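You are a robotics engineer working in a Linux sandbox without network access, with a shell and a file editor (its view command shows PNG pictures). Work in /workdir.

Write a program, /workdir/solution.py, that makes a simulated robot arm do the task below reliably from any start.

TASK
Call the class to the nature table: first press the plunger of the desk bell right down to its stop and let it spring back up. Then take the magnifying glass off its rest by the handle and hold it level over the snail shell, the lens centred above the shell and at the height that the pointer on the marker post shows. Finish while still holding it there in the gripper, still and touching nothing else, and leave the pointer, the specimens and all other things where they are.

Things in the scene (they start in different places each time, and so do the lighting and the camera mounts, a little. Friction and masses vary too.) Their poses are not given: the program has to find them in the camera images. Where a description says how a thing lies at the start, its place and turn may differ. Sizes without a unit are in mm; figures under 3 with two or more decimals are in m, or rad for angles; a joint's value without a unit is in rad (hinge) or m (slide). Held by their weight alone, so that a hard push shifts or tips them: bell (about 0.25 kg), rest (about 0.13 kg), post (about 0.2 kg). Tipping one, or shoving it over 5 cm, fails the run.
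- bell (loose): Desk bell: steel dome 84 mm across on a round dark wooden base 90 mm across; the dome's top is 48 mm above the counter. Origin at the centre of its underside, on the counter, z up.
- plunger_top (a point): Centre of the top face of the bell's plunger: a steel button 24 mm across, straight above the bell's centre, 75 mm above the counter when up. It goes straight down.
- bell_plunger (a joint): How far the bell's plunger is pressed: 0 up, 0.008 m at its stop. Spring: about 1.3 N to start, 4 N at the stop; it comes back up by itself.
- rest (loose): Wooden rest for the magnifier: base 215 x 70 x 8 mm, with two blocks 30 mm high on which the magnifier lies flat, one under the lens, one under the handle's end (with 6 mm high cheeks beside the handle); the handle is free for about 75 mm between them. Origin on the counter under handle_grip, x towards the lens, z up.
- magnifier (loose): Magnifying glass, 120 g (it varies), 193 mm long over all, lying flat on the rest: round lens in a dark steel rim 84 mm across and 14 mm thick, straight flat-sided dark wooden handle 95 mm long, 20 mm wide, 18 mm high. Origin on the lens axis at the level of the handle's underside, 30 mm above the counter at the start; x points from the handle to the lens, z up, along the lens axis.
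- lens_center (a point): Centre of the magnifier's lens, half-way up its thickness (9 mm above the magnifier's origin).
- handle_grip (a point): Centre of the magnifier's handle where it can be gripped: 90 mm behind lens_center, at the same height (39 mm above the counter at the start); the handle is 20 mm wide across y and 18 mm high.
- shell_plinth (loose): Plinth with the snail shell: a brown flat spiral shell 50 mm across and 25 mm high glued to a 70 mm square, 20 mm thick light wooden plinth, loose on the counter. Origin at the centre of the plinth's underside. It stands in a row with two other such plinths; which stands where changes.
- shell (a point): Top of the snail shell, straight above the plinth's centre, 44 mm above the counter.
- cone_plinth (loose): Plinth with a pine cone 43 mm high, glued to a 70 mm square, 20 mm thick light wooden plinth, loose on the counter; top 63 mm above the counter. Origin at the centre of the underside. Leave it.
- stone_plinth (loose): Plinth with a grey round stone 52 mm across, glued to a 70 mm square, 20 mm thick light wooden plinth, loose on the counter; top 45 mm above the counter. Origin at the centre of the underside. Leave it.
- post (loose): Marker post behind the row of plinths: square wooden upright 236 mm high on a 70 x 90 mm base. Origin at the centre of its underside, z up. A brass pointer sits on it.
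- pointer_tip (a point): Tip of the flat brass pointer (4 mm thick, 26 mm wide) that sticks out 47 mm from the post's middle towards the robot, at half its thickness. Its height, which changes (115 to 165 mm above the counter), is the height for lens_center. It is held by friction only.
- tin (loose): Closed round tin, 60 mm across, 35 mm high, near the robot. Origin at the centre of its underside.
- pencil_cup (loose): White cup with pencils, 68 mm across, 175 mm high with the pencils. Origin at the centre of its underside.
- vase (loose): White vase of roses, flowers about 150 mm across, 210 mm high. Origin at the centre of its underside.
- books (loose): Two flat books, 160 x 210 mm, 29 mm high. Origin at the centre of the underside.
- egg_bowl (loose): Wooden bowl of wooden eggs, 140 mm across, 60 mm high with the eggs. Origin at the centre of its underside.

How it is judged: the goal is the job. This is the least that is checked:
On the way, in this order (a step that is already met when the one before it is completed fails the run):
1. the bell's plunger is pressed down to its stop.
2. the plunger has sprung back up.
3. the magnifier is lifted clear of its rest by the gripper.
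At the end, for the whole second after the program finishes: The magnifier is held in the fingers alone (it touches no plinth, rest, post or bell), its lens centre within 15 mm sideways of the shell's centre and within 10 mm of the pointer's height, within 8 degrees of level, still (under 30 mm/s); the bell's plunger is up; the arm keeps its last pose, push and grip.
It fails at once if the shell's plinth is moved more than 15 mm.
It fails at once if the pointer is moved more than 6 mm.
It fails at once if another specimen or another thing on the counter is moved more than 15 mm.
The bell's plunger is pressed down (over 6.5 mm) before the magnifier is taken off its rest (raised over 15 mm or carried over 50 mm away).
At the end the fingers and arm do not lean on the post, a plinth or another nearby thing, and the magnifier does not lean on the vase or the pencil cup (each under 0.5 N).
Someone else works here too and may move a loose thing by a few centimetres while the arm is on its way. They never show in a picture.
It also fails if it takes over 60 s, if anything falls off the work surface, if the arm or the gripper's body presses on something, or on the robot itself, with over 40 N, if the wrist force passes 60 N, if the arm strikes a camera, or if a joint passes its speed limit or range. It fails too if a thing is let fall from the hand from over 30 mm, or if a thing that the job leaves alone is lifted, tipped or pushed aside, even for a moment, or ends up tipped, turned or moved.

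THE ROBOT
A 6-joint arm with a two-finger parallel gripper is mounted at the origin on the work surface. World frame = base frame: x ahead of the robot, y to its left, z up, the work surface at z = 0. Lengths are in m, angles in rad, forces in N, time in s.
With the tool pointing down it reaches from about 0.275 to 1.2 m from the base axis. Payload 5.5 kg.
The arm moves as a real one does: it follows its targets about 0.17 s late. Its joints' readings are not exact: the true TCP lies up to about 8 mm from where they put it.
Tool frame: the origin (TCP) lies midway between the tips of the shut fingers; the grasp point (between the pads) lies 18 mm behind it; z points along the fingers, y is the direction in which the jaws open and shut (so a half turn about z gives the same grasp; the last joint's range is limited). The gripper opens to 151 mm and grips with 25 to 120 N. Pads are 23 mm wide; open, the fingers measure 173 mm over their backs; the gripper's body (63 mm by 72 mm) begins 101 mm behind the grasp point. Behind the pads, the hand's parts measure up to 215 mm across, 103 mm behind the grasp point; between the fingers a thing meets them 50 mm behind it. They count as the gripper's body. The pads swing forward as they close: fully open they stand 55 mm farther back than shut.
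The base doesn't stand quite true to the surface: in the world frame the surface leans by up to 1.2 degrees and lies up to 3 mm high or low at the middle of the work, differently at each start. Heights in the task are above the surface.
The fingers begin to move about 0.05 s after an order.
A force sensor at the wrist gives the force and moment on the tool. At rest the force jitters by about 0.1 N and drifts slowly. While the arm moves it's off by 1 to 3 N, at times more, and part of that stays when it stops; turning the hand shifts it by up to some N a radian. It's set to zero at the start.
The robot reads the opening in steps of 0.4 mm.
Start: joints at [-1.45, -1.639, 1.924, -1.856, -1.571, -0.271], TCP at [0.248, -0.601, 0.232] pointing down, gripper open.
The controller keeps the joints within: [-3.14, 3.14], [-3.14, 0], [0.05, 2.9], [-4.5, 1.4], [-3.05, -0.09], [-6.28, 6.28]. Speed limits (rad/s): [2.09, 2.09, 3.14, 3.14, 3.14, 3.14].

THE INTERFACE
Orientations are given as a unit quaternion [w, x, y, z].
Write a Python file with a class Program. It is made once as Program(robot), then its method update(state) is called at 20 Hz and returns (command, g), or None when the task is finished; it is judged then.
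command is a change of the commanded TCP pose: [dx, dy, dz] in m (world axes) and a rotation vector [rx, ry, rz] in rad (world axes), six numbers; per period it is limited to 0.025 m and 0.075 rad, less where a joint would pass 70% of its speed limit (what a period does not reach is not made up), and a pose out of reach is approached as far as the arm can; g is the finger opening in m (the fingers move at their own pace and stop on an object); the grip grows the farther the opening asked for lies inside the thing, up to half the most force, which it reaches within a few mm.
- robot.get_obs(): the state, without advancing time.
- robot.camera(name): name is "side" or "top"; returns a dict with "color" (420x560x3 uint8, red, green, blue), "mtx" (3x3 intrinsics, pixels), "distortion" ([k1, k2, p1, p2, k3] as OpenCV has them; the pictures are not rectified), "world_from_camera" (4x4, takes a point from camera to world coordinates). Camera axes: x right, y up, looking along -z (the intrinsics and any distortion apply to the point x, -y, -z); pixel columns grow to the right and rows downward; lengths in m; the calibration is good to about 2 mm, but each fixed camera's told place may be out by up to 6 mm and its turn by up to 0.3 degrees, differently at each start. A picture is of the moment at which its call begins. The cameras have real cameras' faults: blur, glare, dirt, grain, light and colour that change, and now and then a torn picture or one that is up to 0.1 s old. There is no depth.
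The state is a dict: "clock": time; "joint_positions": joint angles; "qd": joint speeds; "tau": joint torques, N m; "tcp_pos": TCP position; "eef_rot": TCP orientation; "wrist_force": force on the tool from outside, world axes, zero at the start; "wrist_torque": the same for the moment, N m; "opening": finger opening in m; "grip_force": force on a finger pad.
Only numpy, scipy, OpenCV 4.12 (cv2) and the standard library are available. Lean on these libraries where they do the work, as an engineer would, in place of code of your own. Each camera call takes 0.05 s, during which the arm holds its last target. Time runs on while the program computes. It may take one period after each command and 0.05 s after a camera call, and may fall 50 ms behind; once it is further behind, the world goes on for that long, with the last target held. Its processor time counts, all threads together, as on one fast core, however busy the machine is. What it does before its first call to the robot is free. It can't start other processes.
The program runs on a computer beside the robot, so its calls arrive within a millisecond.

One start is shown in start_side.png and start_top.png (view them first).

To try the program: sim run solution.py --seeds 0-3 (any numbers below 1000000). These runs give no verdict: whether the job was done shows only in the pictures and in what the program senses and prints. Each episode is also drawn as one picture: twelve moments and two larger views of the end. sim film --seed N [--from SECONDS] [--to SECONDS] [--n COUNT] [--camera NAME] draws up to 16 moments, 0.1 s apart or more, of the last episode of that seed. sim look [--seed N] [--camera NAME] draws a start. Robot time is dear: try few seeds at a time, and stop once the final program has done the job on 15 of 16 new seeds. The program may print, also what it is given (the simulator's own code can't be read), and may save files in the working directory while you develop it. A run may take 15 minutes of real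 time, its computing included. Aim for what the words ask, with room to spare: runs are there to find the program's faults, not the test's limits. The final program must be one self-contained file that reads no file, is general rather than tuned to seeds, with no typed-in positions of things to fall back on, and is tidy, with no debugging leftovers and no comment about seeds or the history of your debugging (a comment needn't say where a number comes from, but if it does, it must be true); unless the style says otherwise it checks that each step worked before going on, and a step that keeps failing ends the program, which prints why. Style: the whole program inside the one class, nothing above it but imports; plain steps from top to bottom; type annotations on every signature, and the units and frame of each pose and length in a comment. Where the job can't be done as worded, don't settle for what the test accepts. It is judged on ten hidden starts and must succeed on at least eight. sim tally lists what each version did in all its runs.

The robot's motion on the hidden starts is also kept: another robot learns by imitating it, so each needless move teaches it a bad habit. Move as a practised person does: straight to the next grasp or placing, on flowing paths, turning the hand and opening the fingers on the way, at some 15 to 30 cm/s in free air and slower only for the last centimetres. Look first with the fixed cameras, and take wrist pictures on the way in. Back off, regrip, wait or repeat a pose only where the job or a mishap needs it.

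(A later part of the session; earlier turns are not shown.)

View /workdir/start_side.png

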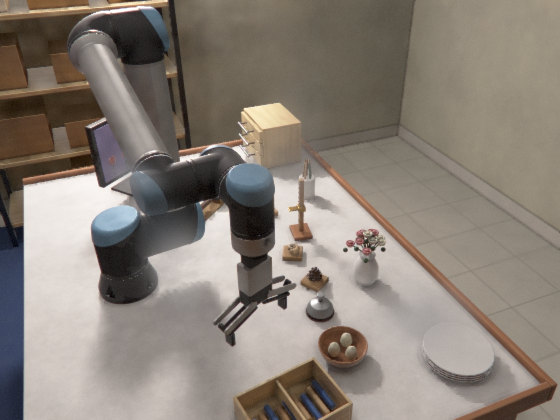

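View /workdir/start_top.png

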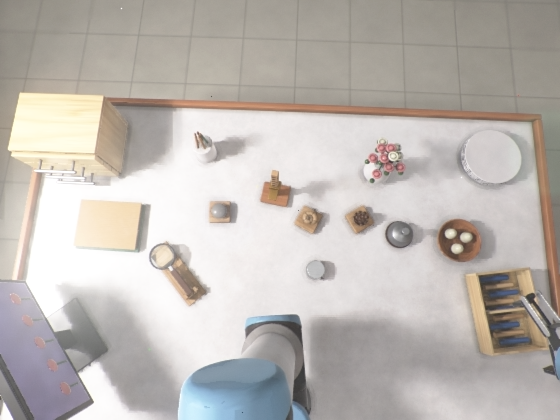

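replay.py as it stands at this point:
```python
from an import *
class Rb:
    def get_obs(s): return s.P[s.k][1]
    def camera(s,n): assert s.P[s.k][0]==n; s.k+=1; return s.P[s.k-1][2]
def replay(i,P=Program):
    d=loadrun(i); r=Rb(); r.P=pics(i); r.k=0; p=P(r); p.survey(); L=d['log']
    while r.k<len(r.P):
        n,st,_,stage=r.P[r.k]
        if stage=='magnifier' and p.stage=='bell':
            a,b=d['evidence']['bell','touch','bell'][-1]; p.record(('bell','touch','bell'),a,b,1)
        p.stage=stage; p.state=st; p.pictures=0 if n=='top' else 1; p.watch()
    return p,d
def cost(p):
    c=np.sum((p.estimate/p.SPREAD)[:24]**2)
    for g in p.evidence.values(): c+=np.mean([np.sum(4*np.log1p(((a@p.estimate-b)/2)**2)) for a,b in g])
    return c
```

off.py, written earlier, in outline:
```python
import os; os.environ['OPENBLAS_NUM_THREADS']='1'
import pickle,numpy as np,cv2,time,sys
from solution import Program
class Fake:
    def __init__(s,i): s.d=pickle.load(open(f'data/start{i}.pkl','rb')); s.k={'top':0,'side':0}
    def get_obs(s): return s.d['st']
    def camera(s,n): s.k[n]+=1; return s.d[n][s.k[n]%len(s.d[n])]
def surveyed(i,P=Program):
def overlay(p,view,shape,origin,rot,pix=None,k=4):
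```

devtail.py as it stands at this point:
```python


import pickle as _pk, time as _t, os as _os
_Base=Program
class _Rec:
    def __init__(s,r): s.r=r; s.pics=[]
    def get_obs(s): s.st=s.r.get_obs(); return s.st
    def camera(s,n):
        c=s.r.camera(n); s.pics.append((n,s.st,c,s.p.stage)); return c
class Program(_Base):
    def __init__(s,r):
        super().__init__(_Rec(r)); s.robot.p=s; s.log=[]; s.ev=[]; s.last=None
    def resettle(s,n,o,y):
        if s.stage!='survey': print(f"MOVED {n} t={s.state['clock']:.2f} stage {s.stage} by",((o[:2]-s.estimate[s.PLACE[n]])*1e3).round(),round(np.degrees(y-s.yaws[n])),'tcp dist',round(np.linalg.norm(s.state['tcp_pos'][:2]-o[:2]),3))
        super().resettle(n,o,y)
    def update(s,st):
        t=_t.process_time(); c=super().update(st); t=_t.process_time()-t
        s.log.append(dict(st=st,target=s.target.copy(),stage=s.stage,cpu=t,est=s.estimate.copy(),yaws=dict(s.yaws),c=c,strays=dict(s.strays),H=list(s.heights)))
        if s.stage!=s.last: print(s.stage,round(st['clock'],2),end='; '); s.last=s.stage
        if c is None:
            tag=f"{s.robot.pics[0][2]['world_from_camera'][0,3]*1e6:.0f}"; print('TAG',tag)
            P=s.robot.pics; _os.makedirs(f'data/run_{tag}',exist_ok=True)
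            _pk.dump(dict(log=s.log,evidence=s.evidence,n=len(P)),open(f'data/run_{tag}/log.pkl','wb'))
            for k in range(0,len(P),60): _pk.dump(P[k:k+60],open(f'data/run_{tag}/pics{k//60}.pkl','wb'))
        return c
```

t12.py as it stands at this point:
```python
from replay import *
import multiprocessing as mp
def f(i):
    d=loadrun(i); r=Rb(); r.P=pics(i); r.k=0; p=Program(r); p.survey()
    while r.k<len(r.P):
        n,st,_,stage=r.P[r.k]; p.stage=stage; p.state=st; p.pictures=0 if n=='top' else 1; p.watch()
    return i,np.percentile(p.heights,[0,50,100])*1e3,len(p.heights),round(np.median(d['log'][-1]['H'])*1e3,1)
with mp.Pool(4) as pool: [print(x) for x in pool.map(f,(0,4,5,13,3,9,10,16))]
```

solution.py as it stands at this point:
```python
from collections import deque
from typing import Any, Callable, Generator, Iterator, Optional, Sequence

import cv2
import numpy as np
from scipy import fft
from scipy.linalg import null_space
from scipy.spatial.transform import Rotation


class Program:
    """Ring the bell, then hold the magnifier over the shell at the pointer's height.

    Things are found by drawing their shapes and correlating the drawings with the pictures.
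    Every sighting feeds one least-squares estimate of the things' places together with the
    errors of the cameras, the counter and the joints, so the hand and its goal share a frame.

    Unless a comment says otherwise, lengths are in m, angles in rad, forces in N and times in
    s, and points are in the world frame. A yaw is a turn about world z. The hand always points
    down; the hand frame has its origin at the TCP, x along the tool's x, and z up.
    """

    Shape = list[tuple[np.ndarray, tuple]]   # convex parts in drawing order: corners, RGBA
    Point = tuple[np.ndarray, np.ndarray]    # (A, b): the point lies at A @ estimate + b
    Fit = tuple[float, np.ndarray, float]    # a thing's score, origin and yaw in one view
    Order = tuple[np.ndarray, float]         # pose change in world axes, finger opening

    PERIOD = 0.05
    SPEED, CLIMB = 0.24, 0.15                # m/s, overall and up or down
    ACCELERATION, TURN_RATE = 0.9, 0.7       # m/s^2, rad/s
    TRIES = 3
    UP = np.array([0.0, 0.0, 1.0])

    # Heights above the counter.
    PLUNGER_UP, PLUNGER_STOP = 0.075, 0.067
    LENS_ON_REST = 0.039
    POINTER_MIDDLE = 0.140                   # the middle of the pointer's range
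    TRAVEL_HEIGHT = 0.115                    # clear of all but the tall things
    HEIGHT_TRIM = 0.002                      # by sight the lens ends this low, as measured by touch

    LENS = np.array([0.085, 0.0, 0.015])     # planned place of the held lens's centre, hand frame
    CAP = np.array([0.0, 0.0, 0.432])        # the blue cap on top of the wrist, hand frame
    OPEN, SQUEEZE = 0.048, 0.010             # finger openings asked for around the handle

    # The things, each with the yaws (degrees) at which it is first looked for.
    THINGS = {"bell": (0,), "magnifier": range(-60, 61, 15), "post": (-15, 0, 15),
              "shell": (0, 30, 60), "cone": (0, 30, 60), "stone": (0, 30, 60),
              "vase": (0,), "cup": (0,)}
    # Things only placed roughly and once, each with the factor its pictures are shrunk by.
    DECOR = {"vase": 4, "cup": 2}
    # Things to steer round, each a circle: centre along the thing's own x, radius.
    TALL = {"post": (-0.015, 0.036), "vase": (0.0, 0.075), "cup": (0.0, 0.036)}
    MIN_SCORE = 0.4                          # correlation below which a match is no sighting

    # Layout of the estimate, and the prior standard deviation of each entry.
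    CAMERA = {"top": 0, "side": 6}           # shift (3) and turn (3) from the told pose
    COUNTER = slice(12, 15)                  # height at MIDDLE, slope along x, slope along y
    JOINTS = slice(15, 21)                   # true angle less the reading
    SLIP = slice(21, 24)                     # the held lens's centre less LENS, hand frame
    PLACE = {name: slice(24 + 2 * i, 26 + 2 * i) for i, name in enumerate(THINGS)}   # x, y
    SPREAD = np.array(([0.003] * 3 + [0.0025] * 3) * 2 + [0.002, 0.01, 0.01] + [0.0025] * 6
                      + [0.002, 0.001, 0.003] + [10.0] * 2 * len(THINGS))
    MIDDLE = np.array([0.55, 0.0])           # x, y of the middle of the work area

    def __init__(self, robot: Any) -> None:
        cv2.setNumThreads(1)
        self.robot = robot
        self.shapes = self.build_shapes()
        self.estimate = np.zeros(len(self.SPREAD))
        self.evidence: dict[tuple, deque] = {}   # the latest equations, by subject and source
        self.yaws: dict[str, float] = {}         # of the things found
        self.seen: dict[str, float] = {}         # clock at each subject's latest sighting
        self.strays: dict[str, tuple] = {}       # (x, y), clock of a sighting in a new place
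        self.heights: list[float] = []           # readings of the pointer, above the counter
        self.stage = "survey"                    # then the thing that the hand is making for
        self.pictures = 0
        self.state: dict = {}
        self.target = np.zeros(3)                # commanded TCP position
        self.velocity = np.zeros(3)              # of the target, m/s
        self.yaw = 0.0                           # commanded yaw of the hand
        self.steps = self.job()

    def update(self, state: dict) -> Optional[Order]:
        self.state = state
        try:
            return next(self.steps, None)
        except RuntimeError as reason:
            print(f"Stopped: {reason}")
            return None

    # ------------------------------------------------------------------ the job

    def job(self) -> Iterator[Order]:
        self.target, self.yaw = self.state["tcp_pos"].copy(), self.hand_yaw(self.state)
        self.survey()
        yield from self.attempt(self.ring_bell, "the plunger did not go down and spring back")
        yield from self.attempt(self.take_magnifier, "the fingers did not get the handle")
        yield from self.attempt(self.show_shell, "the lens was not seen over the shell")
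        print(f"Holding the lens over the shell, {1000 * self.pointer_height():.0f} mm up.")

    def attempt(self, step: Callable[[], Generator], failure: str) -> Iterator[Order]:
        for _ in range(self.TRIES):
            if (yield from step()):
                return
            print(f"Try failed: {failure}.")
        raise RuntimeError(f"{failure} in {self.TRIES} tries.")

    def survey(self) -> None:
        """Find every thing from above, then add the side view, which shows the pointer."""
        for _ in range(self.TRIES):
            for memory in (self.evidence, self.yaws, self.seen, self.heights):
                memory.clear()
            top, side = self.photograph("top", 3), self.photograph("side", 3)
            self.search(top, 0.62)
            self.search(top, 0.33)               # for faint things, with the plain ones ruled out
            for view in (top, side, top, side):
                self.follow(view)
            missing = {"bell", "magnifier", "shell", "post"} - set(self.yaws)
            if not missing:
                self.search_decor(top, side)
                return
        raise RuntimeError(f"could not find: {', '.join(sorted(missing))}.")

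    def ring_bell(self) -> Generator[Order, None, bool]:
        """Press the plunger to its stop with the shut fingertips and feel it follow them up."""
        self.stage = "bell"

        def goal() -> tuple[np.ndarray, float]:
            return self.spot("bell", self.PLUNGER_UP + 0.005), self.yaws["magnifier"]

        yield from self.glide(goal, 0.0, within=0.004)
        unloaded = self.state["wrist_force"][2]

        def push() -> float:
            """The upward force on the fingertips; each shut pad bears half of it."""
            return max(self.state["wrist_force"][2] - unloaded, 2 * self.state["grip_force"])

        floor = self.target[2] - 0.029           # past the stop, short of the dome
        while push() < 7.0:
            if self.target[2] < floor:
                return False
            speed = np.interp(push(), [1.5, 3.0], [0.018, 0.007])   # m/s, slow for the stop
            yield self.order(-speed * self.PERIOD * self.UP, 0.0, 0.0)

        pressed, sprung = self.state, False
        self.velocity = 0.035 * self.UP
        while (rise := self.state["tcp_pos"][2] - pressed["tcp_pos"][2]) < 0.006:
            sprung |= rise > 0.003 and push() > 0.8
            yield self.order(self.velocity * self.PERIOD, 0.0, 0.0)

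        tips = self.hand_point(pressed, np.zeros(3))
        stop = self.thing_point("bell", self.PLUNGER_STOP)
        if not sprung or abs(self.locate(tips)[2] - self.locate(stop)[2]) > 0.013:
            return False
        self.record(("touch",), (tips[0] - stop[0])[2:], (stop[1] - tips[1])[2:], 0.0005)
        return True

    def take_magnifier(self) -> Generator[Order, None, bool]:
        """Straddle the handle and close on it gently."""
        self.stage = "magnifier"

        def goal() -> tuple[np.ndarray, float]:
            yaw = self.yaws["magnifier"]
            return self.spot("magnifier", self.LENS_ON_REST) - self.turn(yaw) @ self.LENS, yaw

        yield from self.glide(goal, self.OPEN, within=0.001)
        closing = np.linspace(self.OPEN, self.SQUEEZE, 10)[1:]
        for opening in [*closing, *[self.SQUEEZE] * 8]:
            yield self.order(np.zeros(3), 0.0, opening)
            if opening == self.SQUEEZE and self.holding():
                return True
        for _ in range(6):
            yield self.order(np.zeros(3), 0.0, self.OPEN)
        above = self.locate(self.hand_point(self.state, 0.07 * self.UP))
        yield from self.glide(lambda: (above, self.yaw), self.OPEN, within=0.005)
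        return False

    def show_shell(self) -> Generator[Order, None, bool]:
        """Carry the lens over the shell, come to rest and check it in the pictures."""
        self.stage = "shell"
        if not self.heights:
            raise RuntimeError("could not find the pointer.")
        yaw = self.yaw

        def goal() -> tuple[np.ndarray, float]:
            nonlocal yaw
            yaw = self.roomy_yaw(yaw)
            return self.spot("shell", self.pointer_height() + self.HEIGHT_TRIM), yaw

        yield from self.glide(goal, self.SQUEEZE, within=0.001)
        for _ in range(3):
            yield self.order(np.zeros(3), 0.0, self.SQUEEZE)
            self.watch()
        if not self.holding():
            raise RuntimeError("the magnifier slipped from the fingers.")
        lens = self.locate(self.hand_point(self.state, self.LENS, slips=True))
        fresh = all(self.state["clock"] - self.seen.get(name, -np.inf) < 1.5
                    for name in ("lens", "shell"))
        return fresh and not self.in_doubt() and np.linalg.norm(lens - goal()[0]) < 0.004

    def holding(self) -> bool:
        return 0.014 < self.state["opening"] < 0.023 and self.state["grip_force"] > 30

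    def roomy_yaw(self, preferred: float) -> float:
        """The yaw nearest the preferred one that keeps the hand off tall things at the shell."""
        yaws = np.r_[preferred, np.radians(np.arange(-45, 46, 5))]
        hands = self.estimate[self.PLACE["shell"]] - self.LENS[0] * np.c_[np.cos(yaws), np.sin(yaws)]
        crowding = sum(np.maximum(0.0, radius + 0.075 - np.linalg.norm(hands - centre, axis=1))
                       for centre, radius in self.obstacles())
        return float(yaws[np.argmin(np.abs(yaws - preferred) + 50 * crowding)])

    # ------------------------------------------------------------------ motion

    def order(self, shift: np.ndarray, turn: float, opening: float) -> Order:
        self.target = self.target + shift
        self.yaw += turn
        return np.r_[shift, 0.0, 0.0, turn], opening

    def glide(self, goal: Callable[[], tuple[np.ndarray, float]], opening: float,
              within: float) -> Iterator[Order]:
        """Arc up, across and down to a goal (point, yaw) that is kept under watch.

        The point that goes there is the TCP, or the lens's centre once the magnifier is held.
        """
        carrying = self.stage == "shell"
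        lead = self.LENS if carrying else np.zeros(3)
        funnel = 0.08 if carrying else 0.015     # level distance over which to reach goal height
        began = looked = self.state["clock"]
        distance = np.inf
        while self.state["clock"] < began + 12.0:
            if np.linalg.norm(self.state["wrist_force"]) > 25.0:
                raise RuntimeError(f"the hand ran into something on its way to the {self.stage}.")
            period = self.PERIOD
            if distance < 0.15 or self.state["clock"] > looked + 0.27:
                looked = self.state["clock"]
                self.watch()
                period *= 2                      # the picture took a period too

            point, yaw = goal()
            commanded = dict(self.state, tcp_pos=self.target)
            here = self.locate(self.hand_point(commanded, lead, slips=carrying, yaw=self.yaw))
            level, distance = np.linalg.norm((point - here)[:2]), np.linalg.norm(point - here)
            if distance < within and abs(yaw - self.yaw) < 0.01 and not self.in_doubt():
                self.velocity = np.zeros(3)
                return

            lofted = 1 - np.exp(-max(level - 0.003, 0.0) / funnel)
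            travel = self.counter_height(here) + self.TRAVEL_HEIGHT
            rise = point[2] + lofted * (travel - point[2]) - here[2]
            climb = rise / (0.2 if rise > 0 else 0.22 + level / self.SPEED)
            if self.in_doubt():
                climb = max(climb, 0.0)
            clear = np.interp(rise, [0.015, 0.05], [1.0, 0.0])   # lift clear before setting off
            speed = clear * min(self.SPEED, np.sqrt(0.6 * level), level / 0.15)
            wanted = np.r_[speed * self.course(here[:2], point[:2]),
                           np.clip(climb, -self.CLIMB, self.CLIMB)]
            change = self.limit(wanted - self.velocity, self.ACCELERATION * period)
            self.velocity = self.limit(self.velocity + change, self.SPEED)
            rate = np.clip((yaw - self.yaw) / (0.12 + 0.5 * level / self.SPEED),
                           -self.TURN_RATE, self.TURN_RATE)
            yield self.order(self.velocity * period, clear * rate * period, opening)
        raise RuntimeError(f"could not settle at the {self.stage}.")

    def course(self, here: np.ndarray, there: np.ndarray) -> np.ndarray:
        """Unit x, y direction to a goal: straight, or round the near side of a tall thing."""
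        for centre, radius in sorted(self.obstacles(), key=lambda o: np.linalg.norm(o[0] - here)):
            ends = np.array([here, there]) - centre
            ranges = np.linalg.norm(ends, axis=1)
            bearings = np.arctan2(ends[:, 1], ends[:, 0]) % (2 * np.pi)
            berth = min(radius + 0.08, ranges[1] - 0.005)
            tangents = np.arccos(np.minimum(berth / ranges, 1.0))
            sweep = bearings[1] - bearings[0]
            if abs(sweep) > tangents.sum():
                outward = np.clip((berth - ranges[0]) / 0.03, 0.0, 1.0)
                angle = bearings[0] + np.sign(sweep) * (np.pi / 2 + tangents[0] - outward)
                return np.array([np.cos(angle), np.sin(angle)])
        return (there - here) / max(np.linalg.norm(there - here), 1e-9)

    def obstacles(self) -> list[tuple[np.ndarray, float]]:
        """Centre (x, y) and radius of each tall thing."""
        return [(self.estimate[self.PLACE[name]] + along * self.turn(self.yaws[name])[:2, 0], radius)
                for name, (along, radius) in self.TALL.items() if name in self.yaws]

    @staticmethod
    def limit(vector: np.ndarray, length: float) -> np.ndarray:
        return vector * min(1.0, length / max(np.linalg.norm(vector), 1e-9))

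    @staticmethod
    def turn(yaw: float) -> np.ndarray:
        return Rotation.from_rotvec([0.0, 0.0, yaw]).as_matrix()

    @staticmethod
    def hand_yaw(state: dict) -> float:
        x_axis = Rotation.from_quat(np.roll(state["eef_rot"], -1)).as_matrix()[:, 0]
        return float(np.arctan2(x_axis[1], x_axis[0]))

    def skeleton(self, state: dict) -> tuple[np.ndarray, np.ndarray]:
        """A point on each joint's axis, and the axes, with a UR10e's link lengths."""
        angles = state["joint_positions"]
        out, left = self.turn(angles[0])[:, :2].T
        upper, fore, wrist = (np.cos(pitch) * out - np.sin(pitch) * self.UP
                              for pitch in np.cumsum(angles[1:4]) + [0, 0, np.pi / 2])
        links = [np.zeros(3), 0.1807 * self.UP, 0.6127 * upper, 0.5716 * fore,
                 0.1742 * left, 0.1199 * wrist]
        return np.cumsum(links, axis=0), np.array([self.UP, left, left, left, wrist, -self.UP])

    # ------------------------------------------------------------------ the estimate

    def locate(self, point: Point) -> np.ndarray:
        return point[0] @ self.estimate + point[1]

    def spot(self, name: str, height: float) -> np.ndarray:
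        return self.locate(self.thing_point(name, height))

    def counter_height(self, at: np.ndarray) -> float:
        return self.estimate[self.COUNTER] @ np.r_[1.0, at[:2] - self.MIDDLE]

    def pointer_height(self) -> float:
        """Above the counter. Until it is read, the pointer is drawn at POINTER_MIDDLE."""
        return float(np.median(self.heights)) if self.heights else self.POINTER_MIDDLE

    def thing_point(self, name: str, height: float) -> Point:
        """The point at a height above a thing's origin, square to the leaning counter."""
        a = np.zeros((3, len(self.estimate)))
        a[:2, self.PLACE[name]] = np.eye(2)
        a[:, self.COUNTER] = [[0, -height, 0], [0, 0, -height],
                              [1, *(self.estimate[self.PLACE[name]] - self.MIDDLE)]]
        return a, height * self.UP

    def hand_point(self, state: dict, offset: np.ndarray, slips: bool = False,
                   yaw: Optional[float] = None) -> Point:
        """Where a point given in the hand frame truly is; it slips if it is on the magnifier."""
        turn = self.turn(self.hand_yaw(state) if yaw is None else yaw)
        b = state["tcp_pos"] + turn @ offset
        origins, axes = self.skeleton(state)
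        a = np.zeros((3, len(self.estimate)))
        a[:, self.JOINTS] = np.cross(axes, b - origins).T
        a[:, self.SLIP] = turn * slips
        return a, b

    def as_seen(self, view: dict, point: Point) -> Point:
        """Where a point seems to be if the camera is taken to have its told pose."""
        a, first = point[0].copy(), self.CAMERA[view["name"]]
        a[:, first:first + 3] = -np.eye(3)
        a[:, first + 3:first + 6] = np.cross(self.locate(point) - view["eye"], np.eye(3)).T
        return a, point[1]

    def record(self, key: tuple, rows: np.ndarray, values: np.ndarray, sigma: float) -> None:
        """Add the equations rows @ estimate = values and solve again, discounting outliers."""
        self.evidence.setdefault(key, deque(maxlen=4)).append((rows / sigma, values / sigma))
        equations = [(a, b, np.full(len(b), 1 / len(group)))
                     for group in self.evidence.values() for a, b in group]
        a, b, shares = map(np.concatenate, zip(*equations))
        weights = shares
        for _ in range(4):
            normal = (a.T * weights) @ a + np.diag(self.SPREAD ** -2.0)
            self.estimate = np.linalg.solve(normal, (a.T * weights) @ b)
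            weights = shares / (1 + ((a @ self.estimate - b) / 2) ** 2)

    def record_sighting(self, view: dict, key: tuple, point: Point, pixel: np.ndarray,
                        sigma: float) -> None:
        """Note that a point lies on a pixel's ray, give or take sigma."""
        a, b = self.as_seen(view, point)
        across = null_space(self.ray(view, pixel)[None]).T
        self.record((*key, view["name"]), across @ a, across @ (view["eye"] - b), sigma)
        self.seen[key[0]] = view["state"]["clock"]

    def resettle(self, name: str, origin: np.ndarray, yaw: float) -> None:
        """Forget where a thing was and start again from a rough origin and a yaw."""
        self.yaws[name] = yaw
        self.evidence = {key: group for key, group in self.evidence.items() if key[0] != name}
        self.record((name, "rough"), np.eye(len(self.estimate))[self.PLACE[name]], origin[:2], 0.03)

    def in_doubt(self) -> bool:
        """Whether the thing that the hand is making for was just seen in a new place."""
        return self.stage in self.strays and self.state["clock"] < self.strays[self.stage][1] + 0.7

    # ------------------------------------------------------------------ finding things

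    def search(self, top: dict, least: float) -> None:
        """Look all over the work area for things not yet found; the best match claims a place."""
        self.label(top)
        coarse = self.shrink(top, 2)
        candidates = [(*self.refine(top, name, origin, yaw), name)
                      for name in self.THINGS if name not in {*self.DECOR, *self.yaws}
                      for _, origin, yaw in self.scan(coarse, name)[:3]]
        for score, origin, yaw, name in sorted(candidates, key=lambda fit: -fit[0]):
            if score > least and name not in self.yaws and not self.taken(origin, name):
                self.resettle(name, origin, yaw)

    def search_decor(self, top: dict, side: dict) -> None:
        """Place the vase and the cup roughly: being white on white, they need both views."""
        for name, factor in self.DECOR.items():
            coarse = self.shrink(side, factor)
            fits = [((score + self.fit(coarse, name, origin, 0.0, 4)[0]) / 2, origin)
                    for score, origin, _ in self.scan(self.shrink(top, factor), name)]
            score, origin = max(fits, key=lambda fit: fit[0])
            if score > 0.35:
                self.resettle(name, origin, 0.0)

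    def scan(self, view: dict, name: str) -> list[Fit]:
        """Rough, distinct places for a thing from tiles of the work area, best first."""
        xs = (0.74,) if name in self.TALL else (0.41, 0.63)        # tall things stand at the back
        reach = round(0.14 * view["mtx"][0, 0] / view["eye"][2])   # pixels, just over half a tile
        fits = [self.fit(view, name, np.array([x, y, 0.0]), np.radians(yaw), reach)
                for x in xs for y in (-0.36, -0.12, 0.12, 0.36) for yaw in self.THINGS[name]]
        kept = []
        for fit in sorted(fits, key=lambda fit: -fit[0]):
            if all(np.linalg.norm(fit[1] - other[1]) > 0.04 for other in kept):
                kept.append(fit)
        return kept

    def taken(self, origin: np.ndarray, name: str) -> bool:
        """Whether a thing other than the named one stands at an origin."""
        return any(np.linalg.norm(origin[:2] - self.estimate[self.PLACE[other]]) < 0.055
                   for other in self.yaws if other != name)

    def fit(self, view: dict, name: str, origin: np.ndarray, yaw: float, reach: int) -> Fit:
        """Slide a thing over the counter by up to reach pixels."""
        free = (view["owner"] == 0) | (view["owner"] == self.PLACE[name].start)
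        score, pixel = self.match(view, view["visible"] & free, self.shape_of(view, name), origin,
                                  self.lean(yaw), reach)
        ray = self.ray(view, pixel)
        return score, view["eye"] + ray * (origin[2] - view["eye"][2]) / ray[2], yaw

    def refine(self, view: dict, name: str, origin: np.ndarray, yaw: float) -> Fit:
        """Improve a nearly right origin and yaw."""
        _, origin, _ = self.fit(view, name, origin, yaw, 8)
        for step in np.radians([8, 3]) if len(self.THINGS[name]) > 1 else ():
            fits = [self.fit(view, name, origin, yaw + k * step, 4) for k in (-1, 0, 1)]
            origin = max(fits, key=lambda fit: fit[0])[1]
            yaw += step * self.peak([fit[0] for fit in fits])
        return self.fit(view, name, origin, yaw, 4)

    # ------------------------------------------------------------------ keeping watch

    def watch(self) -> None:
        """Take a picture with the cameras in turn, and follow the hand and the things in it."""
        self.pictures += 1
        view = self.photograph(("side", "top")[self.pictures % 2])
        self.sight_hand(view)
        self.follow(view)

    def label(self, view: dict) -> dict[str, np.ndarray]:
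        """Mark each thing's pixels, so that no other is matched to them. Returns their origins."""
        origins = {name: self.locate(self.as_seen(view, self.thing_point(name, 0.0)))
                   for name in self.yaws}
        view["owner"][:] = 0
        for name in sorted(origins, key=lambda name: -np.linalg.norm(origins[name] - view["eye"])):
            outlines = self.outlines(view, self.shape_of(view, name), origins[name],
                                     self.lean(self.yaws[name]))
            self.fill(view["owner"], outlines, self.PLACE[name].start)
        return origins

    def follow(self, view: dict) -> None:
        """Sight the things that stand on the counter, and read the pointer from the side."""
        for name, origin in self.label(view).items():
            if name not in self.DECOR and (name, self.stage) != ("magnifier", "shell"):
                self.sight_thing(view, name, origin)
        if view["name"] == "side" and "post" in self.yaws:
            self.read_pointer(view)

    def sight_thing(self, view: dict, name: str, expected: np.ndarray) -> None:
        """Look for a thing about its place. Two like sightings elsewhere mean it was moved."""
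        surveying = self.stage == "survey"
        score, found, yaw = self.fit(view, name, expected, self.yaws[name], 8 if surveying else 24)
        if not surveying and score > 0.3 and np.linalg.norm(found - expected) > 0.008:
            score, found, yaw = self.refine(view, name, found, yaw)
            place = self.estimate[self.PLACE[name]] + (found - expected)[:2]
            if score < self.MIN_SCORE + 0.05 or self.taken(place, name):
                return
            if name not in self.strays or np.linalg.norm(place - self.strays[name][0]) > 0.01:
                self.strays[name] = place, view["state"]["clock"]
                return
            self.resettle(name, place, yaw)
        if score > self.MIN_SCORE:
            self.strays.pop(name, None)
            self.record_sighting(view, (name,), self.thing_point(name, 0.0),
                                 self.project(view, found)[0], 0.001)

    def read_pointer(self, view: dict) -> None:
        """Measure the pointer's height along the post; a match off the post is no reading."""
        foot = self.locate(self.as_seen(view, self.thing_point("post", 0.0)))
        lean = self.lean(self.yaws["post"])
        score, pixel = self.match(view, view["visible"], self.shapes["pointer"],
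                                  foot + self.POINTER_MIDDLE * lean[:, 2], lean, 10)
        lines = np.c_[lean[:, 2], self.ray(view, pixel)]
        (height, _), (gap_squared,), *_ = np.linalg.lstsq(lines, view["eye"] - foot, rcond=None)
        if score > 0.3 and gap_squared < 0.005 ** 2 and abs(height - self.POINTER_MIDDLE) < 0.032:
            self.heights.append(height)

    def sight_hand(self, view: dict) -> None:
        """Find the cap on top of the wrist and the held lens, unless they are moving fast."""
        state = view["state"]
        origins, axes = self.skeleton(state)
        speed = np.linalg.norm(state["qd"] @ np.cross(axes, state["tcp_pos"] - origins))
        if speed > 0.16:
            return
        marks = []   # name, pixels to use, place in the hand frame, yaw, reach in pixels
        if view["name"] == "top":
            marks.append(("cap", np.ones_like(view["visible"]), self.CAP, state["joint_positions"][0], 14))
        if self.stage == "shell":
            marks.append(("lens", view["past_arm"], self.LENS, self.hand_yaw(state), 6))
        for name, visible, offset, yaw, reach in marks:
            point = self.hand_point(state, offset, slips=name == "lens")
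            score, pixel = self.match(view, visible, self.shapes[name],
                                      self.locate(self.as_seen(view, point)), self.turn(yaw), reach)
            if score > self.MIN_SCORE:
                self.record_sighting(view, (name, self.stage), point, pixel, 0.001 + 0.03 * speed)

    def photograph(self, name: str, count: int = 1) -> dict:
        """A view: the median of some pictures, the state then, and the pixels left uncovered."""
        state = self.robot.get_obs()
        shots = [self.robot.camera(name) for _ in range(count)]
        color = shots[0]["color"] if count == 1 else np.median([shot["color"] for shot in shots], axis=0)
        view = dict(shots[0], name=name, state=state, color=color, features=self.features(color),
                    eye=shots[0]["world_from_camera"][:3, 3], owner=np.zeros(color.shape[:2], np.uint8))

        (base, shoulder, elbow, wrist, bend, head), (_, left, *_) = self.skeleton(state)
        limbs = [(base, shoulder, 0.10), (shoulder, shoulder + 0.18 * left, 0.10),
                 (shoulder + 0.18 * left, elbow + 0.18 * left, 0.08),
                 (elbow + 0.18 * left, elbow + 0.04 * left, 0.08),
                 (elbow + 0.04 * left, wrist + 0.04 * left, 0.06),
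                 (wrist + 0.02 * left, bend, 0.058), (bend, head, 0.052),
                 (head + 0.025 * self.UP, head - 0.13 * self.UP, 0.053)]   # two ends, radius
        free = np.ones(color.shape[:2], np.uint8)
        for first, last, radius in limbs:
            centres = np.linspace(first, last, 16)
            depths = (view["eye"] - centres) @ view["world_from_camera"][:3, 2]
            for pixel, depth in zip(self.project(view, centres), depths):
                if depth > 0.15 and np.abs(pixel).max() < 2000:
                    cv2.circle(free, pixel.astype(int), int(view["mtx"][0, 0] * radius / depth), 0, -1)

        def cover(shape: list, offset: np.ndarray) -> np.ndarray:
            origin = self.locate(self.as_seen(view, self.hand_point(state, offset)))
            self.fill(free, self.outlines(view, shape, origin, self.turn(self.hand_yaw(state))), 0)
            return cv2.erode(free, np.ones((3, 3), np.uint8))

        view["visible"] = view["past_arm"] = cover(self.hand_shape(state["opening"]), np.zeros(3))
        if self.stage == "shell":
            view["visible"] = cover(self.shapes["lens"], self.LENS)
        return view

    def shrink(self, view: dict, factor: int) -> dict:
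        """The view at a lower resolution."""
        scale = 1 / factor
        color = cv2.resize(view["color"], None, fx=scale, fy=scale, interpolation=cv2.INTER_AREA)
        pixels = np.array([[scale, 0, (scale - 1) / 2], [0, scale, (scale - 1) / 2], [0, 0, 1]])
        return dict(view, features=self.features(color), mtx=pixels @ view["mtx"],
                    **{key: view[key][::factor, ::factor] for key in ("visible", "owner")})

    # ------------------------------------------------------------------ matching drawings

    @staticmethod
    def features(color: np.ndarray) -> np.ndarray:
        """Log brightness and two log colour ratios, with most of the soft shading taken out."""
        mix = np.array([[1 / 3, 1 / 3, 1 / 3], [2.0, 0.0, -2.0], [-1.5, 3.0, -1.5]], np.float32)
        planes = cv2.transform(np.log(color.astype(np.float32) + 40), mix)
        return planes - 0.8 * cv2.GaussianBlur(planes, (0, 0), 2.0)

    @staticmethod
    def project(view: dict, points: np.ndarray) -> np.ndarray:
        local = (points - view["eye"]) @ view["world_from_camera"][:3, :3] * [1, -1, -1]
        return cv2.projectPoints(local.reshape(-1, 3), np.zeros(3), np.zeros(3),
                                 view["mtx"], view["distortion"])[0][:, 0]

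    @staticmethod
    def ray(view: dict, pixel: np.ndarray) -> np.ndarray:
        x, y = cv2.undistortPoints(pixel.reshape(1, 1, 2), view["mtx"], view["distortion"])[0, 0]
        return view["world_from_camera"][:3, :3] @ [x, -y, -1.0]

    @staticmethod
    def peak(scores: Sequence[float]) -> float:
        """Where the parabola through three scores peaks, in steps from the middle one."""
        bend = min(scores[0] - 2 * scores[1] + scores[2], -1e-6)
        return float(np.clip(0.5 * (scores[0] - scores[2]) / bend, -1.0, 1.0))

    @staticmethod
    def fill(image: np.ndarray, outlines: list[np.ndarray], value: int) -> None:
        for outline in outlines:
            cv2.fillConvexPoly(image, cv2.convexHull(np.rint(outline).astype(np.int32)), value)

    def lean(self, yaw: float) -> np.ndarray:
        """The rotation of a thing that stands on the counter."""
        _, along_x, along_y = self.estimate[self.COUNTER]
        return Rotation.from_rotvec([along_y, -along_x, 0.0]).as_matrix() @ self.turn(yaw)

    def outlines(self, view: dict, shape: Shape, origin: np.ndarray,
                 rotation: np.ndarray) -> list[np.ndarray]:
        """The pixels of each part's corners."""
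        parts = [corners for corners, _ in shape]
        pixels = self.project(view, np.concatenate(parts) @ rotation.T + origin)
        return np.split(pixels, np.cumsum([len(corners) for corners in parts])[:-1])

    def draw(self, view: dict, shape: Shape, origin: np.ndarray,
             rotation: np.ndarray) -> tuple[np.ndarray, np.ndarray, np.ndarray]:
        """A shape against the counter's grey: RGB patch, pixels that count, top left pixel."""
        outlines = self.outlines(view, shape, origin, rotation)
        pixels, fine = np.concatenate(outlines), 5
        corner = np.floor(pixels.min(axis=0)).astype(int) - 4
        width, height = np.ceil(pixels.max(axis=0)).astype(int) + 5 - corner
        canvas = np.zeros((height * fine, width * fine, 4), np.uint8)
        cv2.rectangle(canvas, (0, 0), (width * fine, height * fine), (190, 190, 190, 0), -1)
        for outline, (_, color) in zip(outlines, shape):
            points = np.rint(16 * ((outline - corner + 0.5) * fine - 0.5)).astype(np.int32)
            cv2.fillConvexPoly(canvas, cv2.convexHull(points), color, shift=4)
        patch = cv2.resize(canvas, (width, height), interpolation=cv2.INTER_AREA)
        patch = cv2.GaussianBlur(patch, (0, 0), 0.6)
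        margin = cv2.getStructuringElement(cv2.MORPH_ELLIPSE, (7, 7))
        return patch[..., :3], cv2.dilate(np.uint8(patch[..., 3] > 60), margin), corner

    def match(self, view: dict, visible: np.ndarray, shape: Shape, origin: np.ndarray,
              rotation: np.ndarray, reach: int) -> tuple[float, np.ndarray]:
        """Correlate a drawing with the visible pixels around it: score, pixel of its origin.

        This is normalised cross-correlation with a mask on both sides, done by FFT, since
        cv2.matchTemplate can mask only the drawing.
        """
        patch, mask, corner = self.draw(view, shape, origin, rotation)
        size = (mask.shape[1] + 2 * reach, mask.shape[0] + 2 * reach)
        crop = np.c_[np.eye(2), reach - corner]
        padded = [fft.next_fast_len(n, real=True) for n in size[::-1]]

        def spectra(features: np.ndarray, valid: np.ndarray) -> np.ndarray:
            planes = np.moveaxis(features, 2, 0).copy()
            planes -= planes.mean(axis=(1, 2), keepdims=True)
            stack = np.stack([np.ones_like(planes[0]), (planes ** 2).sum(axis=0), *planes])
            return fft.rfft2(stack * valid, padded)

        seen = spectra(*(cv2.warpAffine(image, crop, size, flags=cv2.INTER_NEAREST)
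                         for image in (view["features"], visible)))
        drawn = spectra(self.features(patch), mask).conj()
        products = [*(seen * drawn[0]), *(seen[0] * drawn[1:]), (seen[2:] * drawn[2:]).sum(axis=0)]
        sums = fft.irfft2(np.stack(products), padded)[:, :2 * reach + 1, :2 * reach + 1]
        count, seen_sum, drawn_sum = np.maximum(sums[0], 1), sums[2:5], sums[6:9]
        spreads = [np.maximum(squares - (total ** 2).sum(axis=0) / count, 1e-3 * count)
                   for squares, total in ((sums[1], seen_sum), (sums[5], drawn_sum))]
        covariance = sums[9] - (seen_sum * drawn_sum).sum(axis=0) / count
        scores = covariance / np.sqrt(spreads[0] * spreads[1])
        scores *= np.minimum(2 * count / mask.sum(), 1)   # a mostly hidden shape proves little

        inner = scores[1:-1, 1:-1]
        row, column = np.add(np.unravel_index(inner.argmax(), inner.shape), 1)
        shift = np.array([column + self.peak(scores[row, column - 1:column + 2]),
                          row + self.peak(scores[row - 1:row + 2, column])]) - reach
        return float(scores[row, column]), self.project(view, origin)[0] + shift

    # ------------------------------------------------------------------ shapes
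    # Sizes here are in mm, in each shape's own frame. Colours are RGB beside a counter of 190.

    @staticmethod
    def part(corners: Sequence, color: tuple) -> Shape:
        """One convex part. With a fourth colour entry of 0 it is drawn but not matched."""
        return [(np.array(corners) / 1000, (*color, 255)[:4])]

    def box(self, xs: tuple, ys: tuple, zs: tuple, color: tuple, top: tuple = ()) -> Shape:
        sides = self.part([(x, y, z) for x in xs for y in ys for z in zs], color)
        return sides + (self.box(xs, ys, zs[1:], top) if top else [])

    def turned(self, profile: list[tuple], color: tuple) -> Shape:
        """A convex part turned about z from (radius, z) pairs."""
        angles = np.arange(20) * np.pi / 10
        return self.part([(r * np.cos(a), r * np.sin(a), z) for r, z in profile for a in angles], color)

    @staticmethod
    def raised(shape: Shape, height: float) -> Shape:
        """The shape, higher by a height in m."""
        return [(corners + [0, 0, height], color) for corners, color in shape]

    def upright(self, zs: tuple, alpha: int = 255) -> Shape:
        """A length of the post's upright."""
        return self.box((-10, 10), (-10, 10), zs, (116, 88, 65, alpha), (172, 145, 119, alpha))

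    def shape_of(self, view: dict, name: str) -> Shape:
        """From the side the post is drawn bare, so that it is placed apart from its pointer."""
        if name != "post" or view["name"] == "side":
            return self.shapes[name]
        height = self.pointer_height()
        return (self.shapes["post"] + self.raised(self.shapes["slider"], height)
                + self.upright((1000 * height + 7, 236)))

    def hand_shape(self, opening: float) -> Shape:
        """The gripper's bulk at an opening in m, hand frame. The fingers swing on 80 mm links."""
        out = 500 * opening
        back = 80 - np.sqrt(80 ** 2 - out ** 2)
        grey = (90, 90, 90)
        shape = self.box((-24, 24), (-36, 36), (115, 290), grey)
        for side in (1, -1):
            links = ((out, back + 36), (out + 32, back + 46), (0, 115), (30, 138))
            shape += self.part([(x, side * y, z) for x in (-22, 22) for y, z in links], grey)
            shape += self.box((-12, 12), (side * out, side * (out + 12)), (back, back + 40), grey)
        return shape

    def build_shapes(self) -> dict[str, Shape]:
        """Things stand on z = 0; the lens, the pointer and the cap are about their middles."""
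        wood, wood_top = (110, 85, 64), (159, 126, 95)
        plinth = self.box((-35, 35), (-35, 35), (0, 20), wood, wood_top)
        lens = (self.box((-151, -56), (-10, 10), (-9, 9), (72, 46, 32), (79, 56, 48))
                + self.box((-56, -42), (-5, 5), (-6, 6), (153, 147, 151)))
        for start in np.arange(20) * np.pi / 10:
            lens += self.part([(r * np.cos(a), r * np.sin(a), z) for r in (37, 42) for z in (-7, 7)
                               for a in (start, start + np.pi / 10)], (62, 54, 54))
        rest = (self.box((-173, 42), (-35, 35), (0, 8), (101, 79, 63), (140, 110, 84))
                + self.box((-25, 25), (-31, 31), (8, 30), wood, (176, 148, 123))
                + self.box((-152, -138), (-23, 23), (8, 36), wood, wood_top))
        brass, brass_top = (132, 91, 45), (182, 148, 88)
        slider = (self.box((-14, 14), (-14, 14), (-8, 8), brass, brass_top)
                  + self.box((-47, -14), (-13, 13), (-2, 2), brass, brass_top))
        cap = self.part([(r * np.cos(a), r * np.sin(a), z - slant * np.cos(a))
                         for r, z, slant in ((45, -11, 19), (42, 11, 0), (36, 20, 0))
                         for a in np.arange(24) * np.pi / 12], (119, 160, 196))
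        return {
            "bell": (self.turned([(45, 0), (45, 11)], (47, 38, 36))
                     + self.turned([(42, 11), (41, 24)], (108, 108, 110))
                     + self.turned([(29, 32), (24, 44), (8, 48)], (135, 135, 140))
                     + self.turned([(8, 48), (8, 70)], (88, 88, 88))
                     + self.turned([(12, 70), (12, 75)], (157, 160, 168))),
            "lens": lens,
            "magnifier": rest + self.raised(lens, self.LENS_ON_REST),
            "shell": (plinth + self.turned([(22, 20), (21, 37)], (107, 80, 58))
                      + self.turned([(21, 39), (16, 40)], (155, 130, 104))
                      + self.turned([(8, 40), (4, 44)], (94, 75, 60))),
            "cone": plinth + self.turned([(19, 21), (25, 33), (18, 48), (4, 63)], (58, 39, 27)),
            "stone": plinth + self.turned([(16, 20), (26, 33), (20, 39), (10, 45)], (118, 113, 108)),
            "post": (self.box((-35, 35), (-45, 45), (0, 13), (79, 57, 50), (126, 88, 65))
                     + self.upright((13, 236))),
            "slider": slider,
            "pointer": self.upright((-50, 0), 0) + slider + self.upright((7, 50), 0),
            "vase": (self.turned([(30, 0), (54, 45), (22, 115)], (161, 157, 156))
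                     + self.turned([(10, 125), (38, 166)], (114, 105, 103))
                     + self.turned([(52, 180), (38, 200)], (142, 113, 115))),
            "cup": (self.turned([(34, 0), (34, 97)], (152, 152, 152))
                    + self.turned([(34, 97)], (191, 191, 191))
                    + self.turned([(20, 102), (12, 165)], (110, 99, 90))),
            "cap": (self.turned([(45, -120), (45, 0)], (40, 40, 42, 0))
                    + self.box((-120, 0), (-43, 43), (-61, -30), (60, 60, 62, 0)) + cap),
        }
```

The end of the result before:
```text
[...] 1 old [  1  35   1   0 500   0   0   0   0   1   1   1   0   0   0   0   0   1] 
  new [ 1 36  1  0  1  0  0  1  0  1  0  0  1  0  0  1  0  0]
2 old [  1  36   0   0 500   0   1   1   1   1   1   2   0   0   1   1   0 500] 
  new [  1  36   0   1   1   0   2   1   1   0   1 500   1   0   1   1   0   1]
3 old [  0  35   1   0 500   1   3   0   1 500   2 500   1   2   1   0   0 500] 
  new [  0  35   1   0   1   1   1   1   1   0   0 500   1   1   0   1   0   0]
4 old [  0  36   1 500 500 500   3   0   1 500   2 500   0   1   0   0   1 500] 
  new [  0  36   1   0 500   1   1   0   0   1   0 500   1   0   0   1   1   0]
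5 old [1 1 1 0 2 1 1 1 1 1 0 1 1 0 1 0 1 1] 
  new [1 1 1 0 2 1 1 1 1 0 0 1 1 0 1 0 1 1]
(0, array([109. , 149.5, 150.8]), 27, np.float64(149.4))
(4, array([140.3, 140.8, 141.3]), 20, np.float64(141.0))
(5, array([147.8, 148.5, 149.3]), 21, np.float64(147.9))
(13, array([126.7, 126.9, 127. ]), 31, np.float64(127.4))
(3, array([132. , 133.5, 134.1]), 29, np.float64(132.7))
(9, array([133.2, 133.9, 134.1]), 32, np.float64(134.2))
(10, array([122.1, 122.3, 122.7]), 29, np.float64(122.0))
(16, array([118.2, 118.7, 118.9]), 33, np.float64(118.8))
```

```bash
cd /workdir; cat > t15.py <<'E'
from replay import *
r=Rb(); r.P=pics(0); r.k=0; p=Program(r); p.survey(); ims=[]
while r.k<len(r.P):
    n,st,cam,stage=r.P[r.k]; p.stage=stage; p.state=st; p.pictures=0 if n=='top' else 1; k=len(p.heights); p.watch()
    if len(p.heights)>k and p.heights[-1]<.14: print(st['clock']); ims.append(cv2.resize(cam['color'][130:260,230:340,::-1],None,fx=5,fy=5))
i=1; p0=surveyed(i); g=np.random.default_rng(i)
f=Fake(i); v=p0.photograph('side'); c=p0.project(v,p0.spot('post',.1))[0]
yy,xx=np.mgrid[:420,:560]; a=(.75*np.exp(-(np.hypot(xx-c[0],yy-c[1])/30)**3))[...,None]
for s in f.d['side']:
    im=s['color'].astype(float); s['color']=np.clip(im*(1-a)+a*np.median(im[150:300,200:400],(0,1))*.92,0,255).astype(np.uint8)
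p=Program(f); p.survey()
for k in p.yaws: print(k,p.spot(k,0)*1e3,p0.spot(k,0)*1e3,[kk for kk in p.evidence if kk[0]==k])
print(np.array(p.heights)*1e3,np.array(p0.heights)*1e3,p.estimate[:15]*1e3,p0.estimate[:15]*1e3)
ims.append(cv2.resize(f.d['side'][0]['color'][150:300,240:370,::-1],None,fx=5,fy=5)); sheet(ims)
E
python3 t15.py
```

View /workdir/pics/z.png

```text
3.4667
cone [643.2  80.2  -1.6] [642.6  80.   -1.5] [('cone', 'rough'), ('cone', 'top'), ('cone', 'side')]
post [671.1 -86.7  -1.9] [670.7 -86.8  -1.9] [('post', 'rough'), ('post', 'top'), ('post', 'side')]
shell [491.5 154.5  -0.5] [491.1 154.4  -0.3] [('shell', 'rough'), ('shell', 'top')]
magnifier [ 492.9 -390.4   -0.9] [ 492.4 -390.4   -0.9] [('magnifier', 'rough'), ('magnifier', 'top'), ('magnifier', 'side')]
stone [ 595.6 -196.9   -1.4] [ 595.1 -196.9   -1.5] [('stone', 'rough'), ('stone', 'top'), ('stone', 'side')]
bell [591.  248.1  -1.1] [626.  254.1  -1.2] [('bell', 'rough'), ('bell', 'top')]
vase [ 691.6 -236.4   -2.1] [ 691.5 -236.4   -2.2] [('vase', 'rough')]
cup [725.8 253.9  -2. ] [725.6 254.1  -2. ] [('cup', 'rough')]
[143.4 143.1] [143.2 143. ] [ 1.  -1.9  0.4 -1.5 -1.1 -0.8 -1.1  2.1  1.9  3.3 -0.1  2.5 -1.  -6.8  0.6] [ 0.8 -1.9  0.2 -1.5 -0.9 -1.  -1.2  2.1  1.8  3.2 -0.1  2.9 -0.9 -7.4  1.1]
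```

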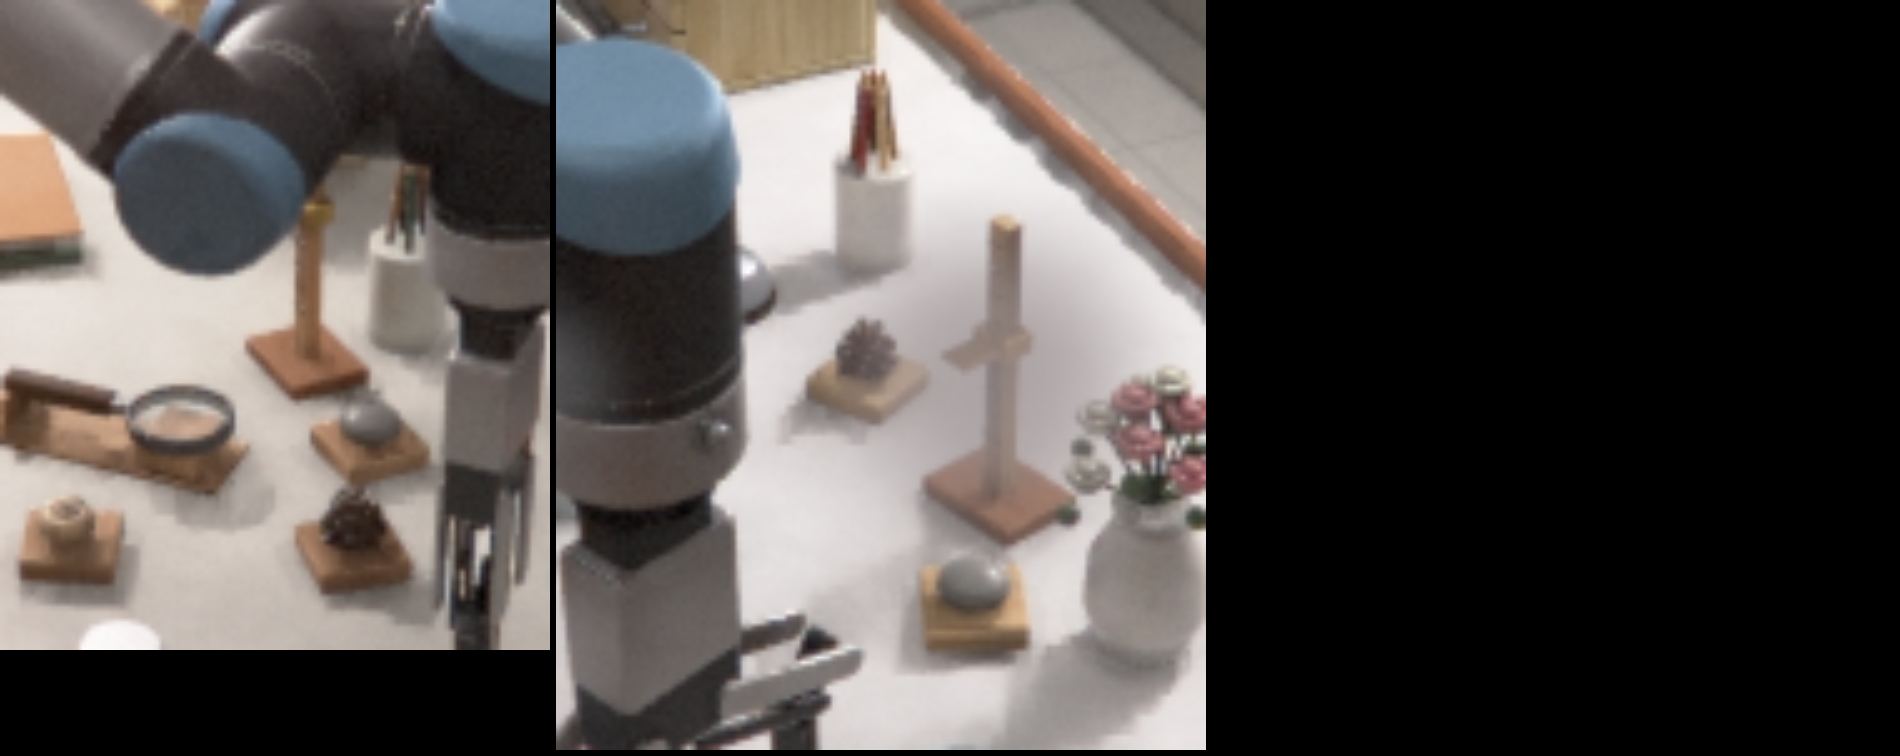

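```bash
cd /workdir; python3 - <<'E'
s=open('solution.py').read()
s=s.replace('''        surveying = self.stage == "survey"
''','''        surveying = self.stage == "survey"
        if surveying and not view["visible"][view["owner"] == self.PLACE[name].start].all():
            return                               # partly hidden: no good for aligning the cameras
''')
s=s.replace('''        """Above the counter. Until it is read, the pointer is drawn at POINTER_MIDDLE."""
        return float(np.median(self.heights)) if self.heights else self.POINTER_MIDDLE
''','''        """Above the counter, by the clearest readings; until then it is drawn at POINTER_MIDDLE."""
        if not self.heights:
            return self.POINTER_MIDDLE
        scores, heights = np.transpose(self.heights)
        return float(np.median(heights[scores > 0.8 * scores.max()]))
''').replace('self.heights.append(height)','self.heights.append((score, height))').replace('self.heights: list[float] = []           # readings of the pointer, above the counter','self.heights: list[tuple] = []           # score and height of each reading of the pointer')
open('solution.py','w').write(s)
E
sed -i 's/H=list(s.heights)/H=[h for _,h in s.heights]/' devtail.py; sed -i 's/np.percentile(p.heights,\[0,50,100\])\*1e3/round(p.pointer_height()*1e3,1),np.sort(np.array(p.heights)[:,0])[[0,1,-1]]*100/' t12.py
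python3 t12.py; python3 - <<'E'
from off import *
import multiprocessing as mp
for i in range(18):
    p=surveyed(i); print(i,round(p.pointer_height()*1e3,1),len(p.heights),[k[0] for k in p.evidence if k[1]=='side'],[n for n in p.THINGS if (n,'top') not in p.evidence and n not in p.DECOR],round(max(np.abs(g[-1][0]@p.estimate-g[-1][1]).max() for g in p.evidence.values()),1))
E
```

```text
(0, 149.5, array([54.6, 57.3, 82.1]), 27, np.float64(149.4))
(4, 140.8, array([55.4, 65.1, 74.3]), 20, np.float64(141.0))
(5, 148.5, array([40. , 51.9, 68.1]), 21, np.float64(147.9))
(13, 126.9, array([77.6, 77.7, 80.2]), 31, np.float64(127.4))
(3, 133.5, array([36.6, 67.1, 78.2]), 29, np.float64(132.7))
(9, 133.8, array([59.5, 60.2, 64.8]), 32, np.float64(134.2))
(10, 122.3, array([80.1, 80.1, 83. ]), 29, np.float64(122.0))
(16, 118.7, array([68.6, 69.1, 74.4]), 33, np.float64(118.8))
0 150.8 2 ['bell', 'cone', 'stone'] [] 0.5
1 143.0 2 ['cone', 'post', 'magnifier', 'stone'] [] 0.8
2 125.1 2 ['stone', 'post', 'shell'] [] 0.5
3 131.2 2 ['post'] [] 0.2
4 141.0 2 ['bell', 'post', 'shell'] [] 0.6
5 148.9 2 ['cone', 'post', 'shell'] [] 1.4
6 145.2 2 ['bell', 'post', 'cone'] [] 1.0
7 140.8 2 ['post', 'shell'] [] 0.8
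8 145.0 2 ['bell', 'post'] [] 0.4
9 134.1 2 ['post', 'shell'] [] 1.0
10 123.3 2 ['post', 'stone', 'cone'] [] 0.2
11 135.6 2 ['bell', 'stone', 'post', 'shell'] [] 0.5
12 149.1 2 ['post'] [] 0.1
13 127.2 2 ['post', 'stone'] [] 0.5
14 153.2 2 ['cone', 'post'] [] 0.5
15 128.0 2 ['stone', 'post'] [] 0.8
16 118.3 2 ['cone', 'magnifier', 'post'] [] 0.4
17 132.7 2 ['post', 'cone', 'bell', 'shell'] [] 0.4
```

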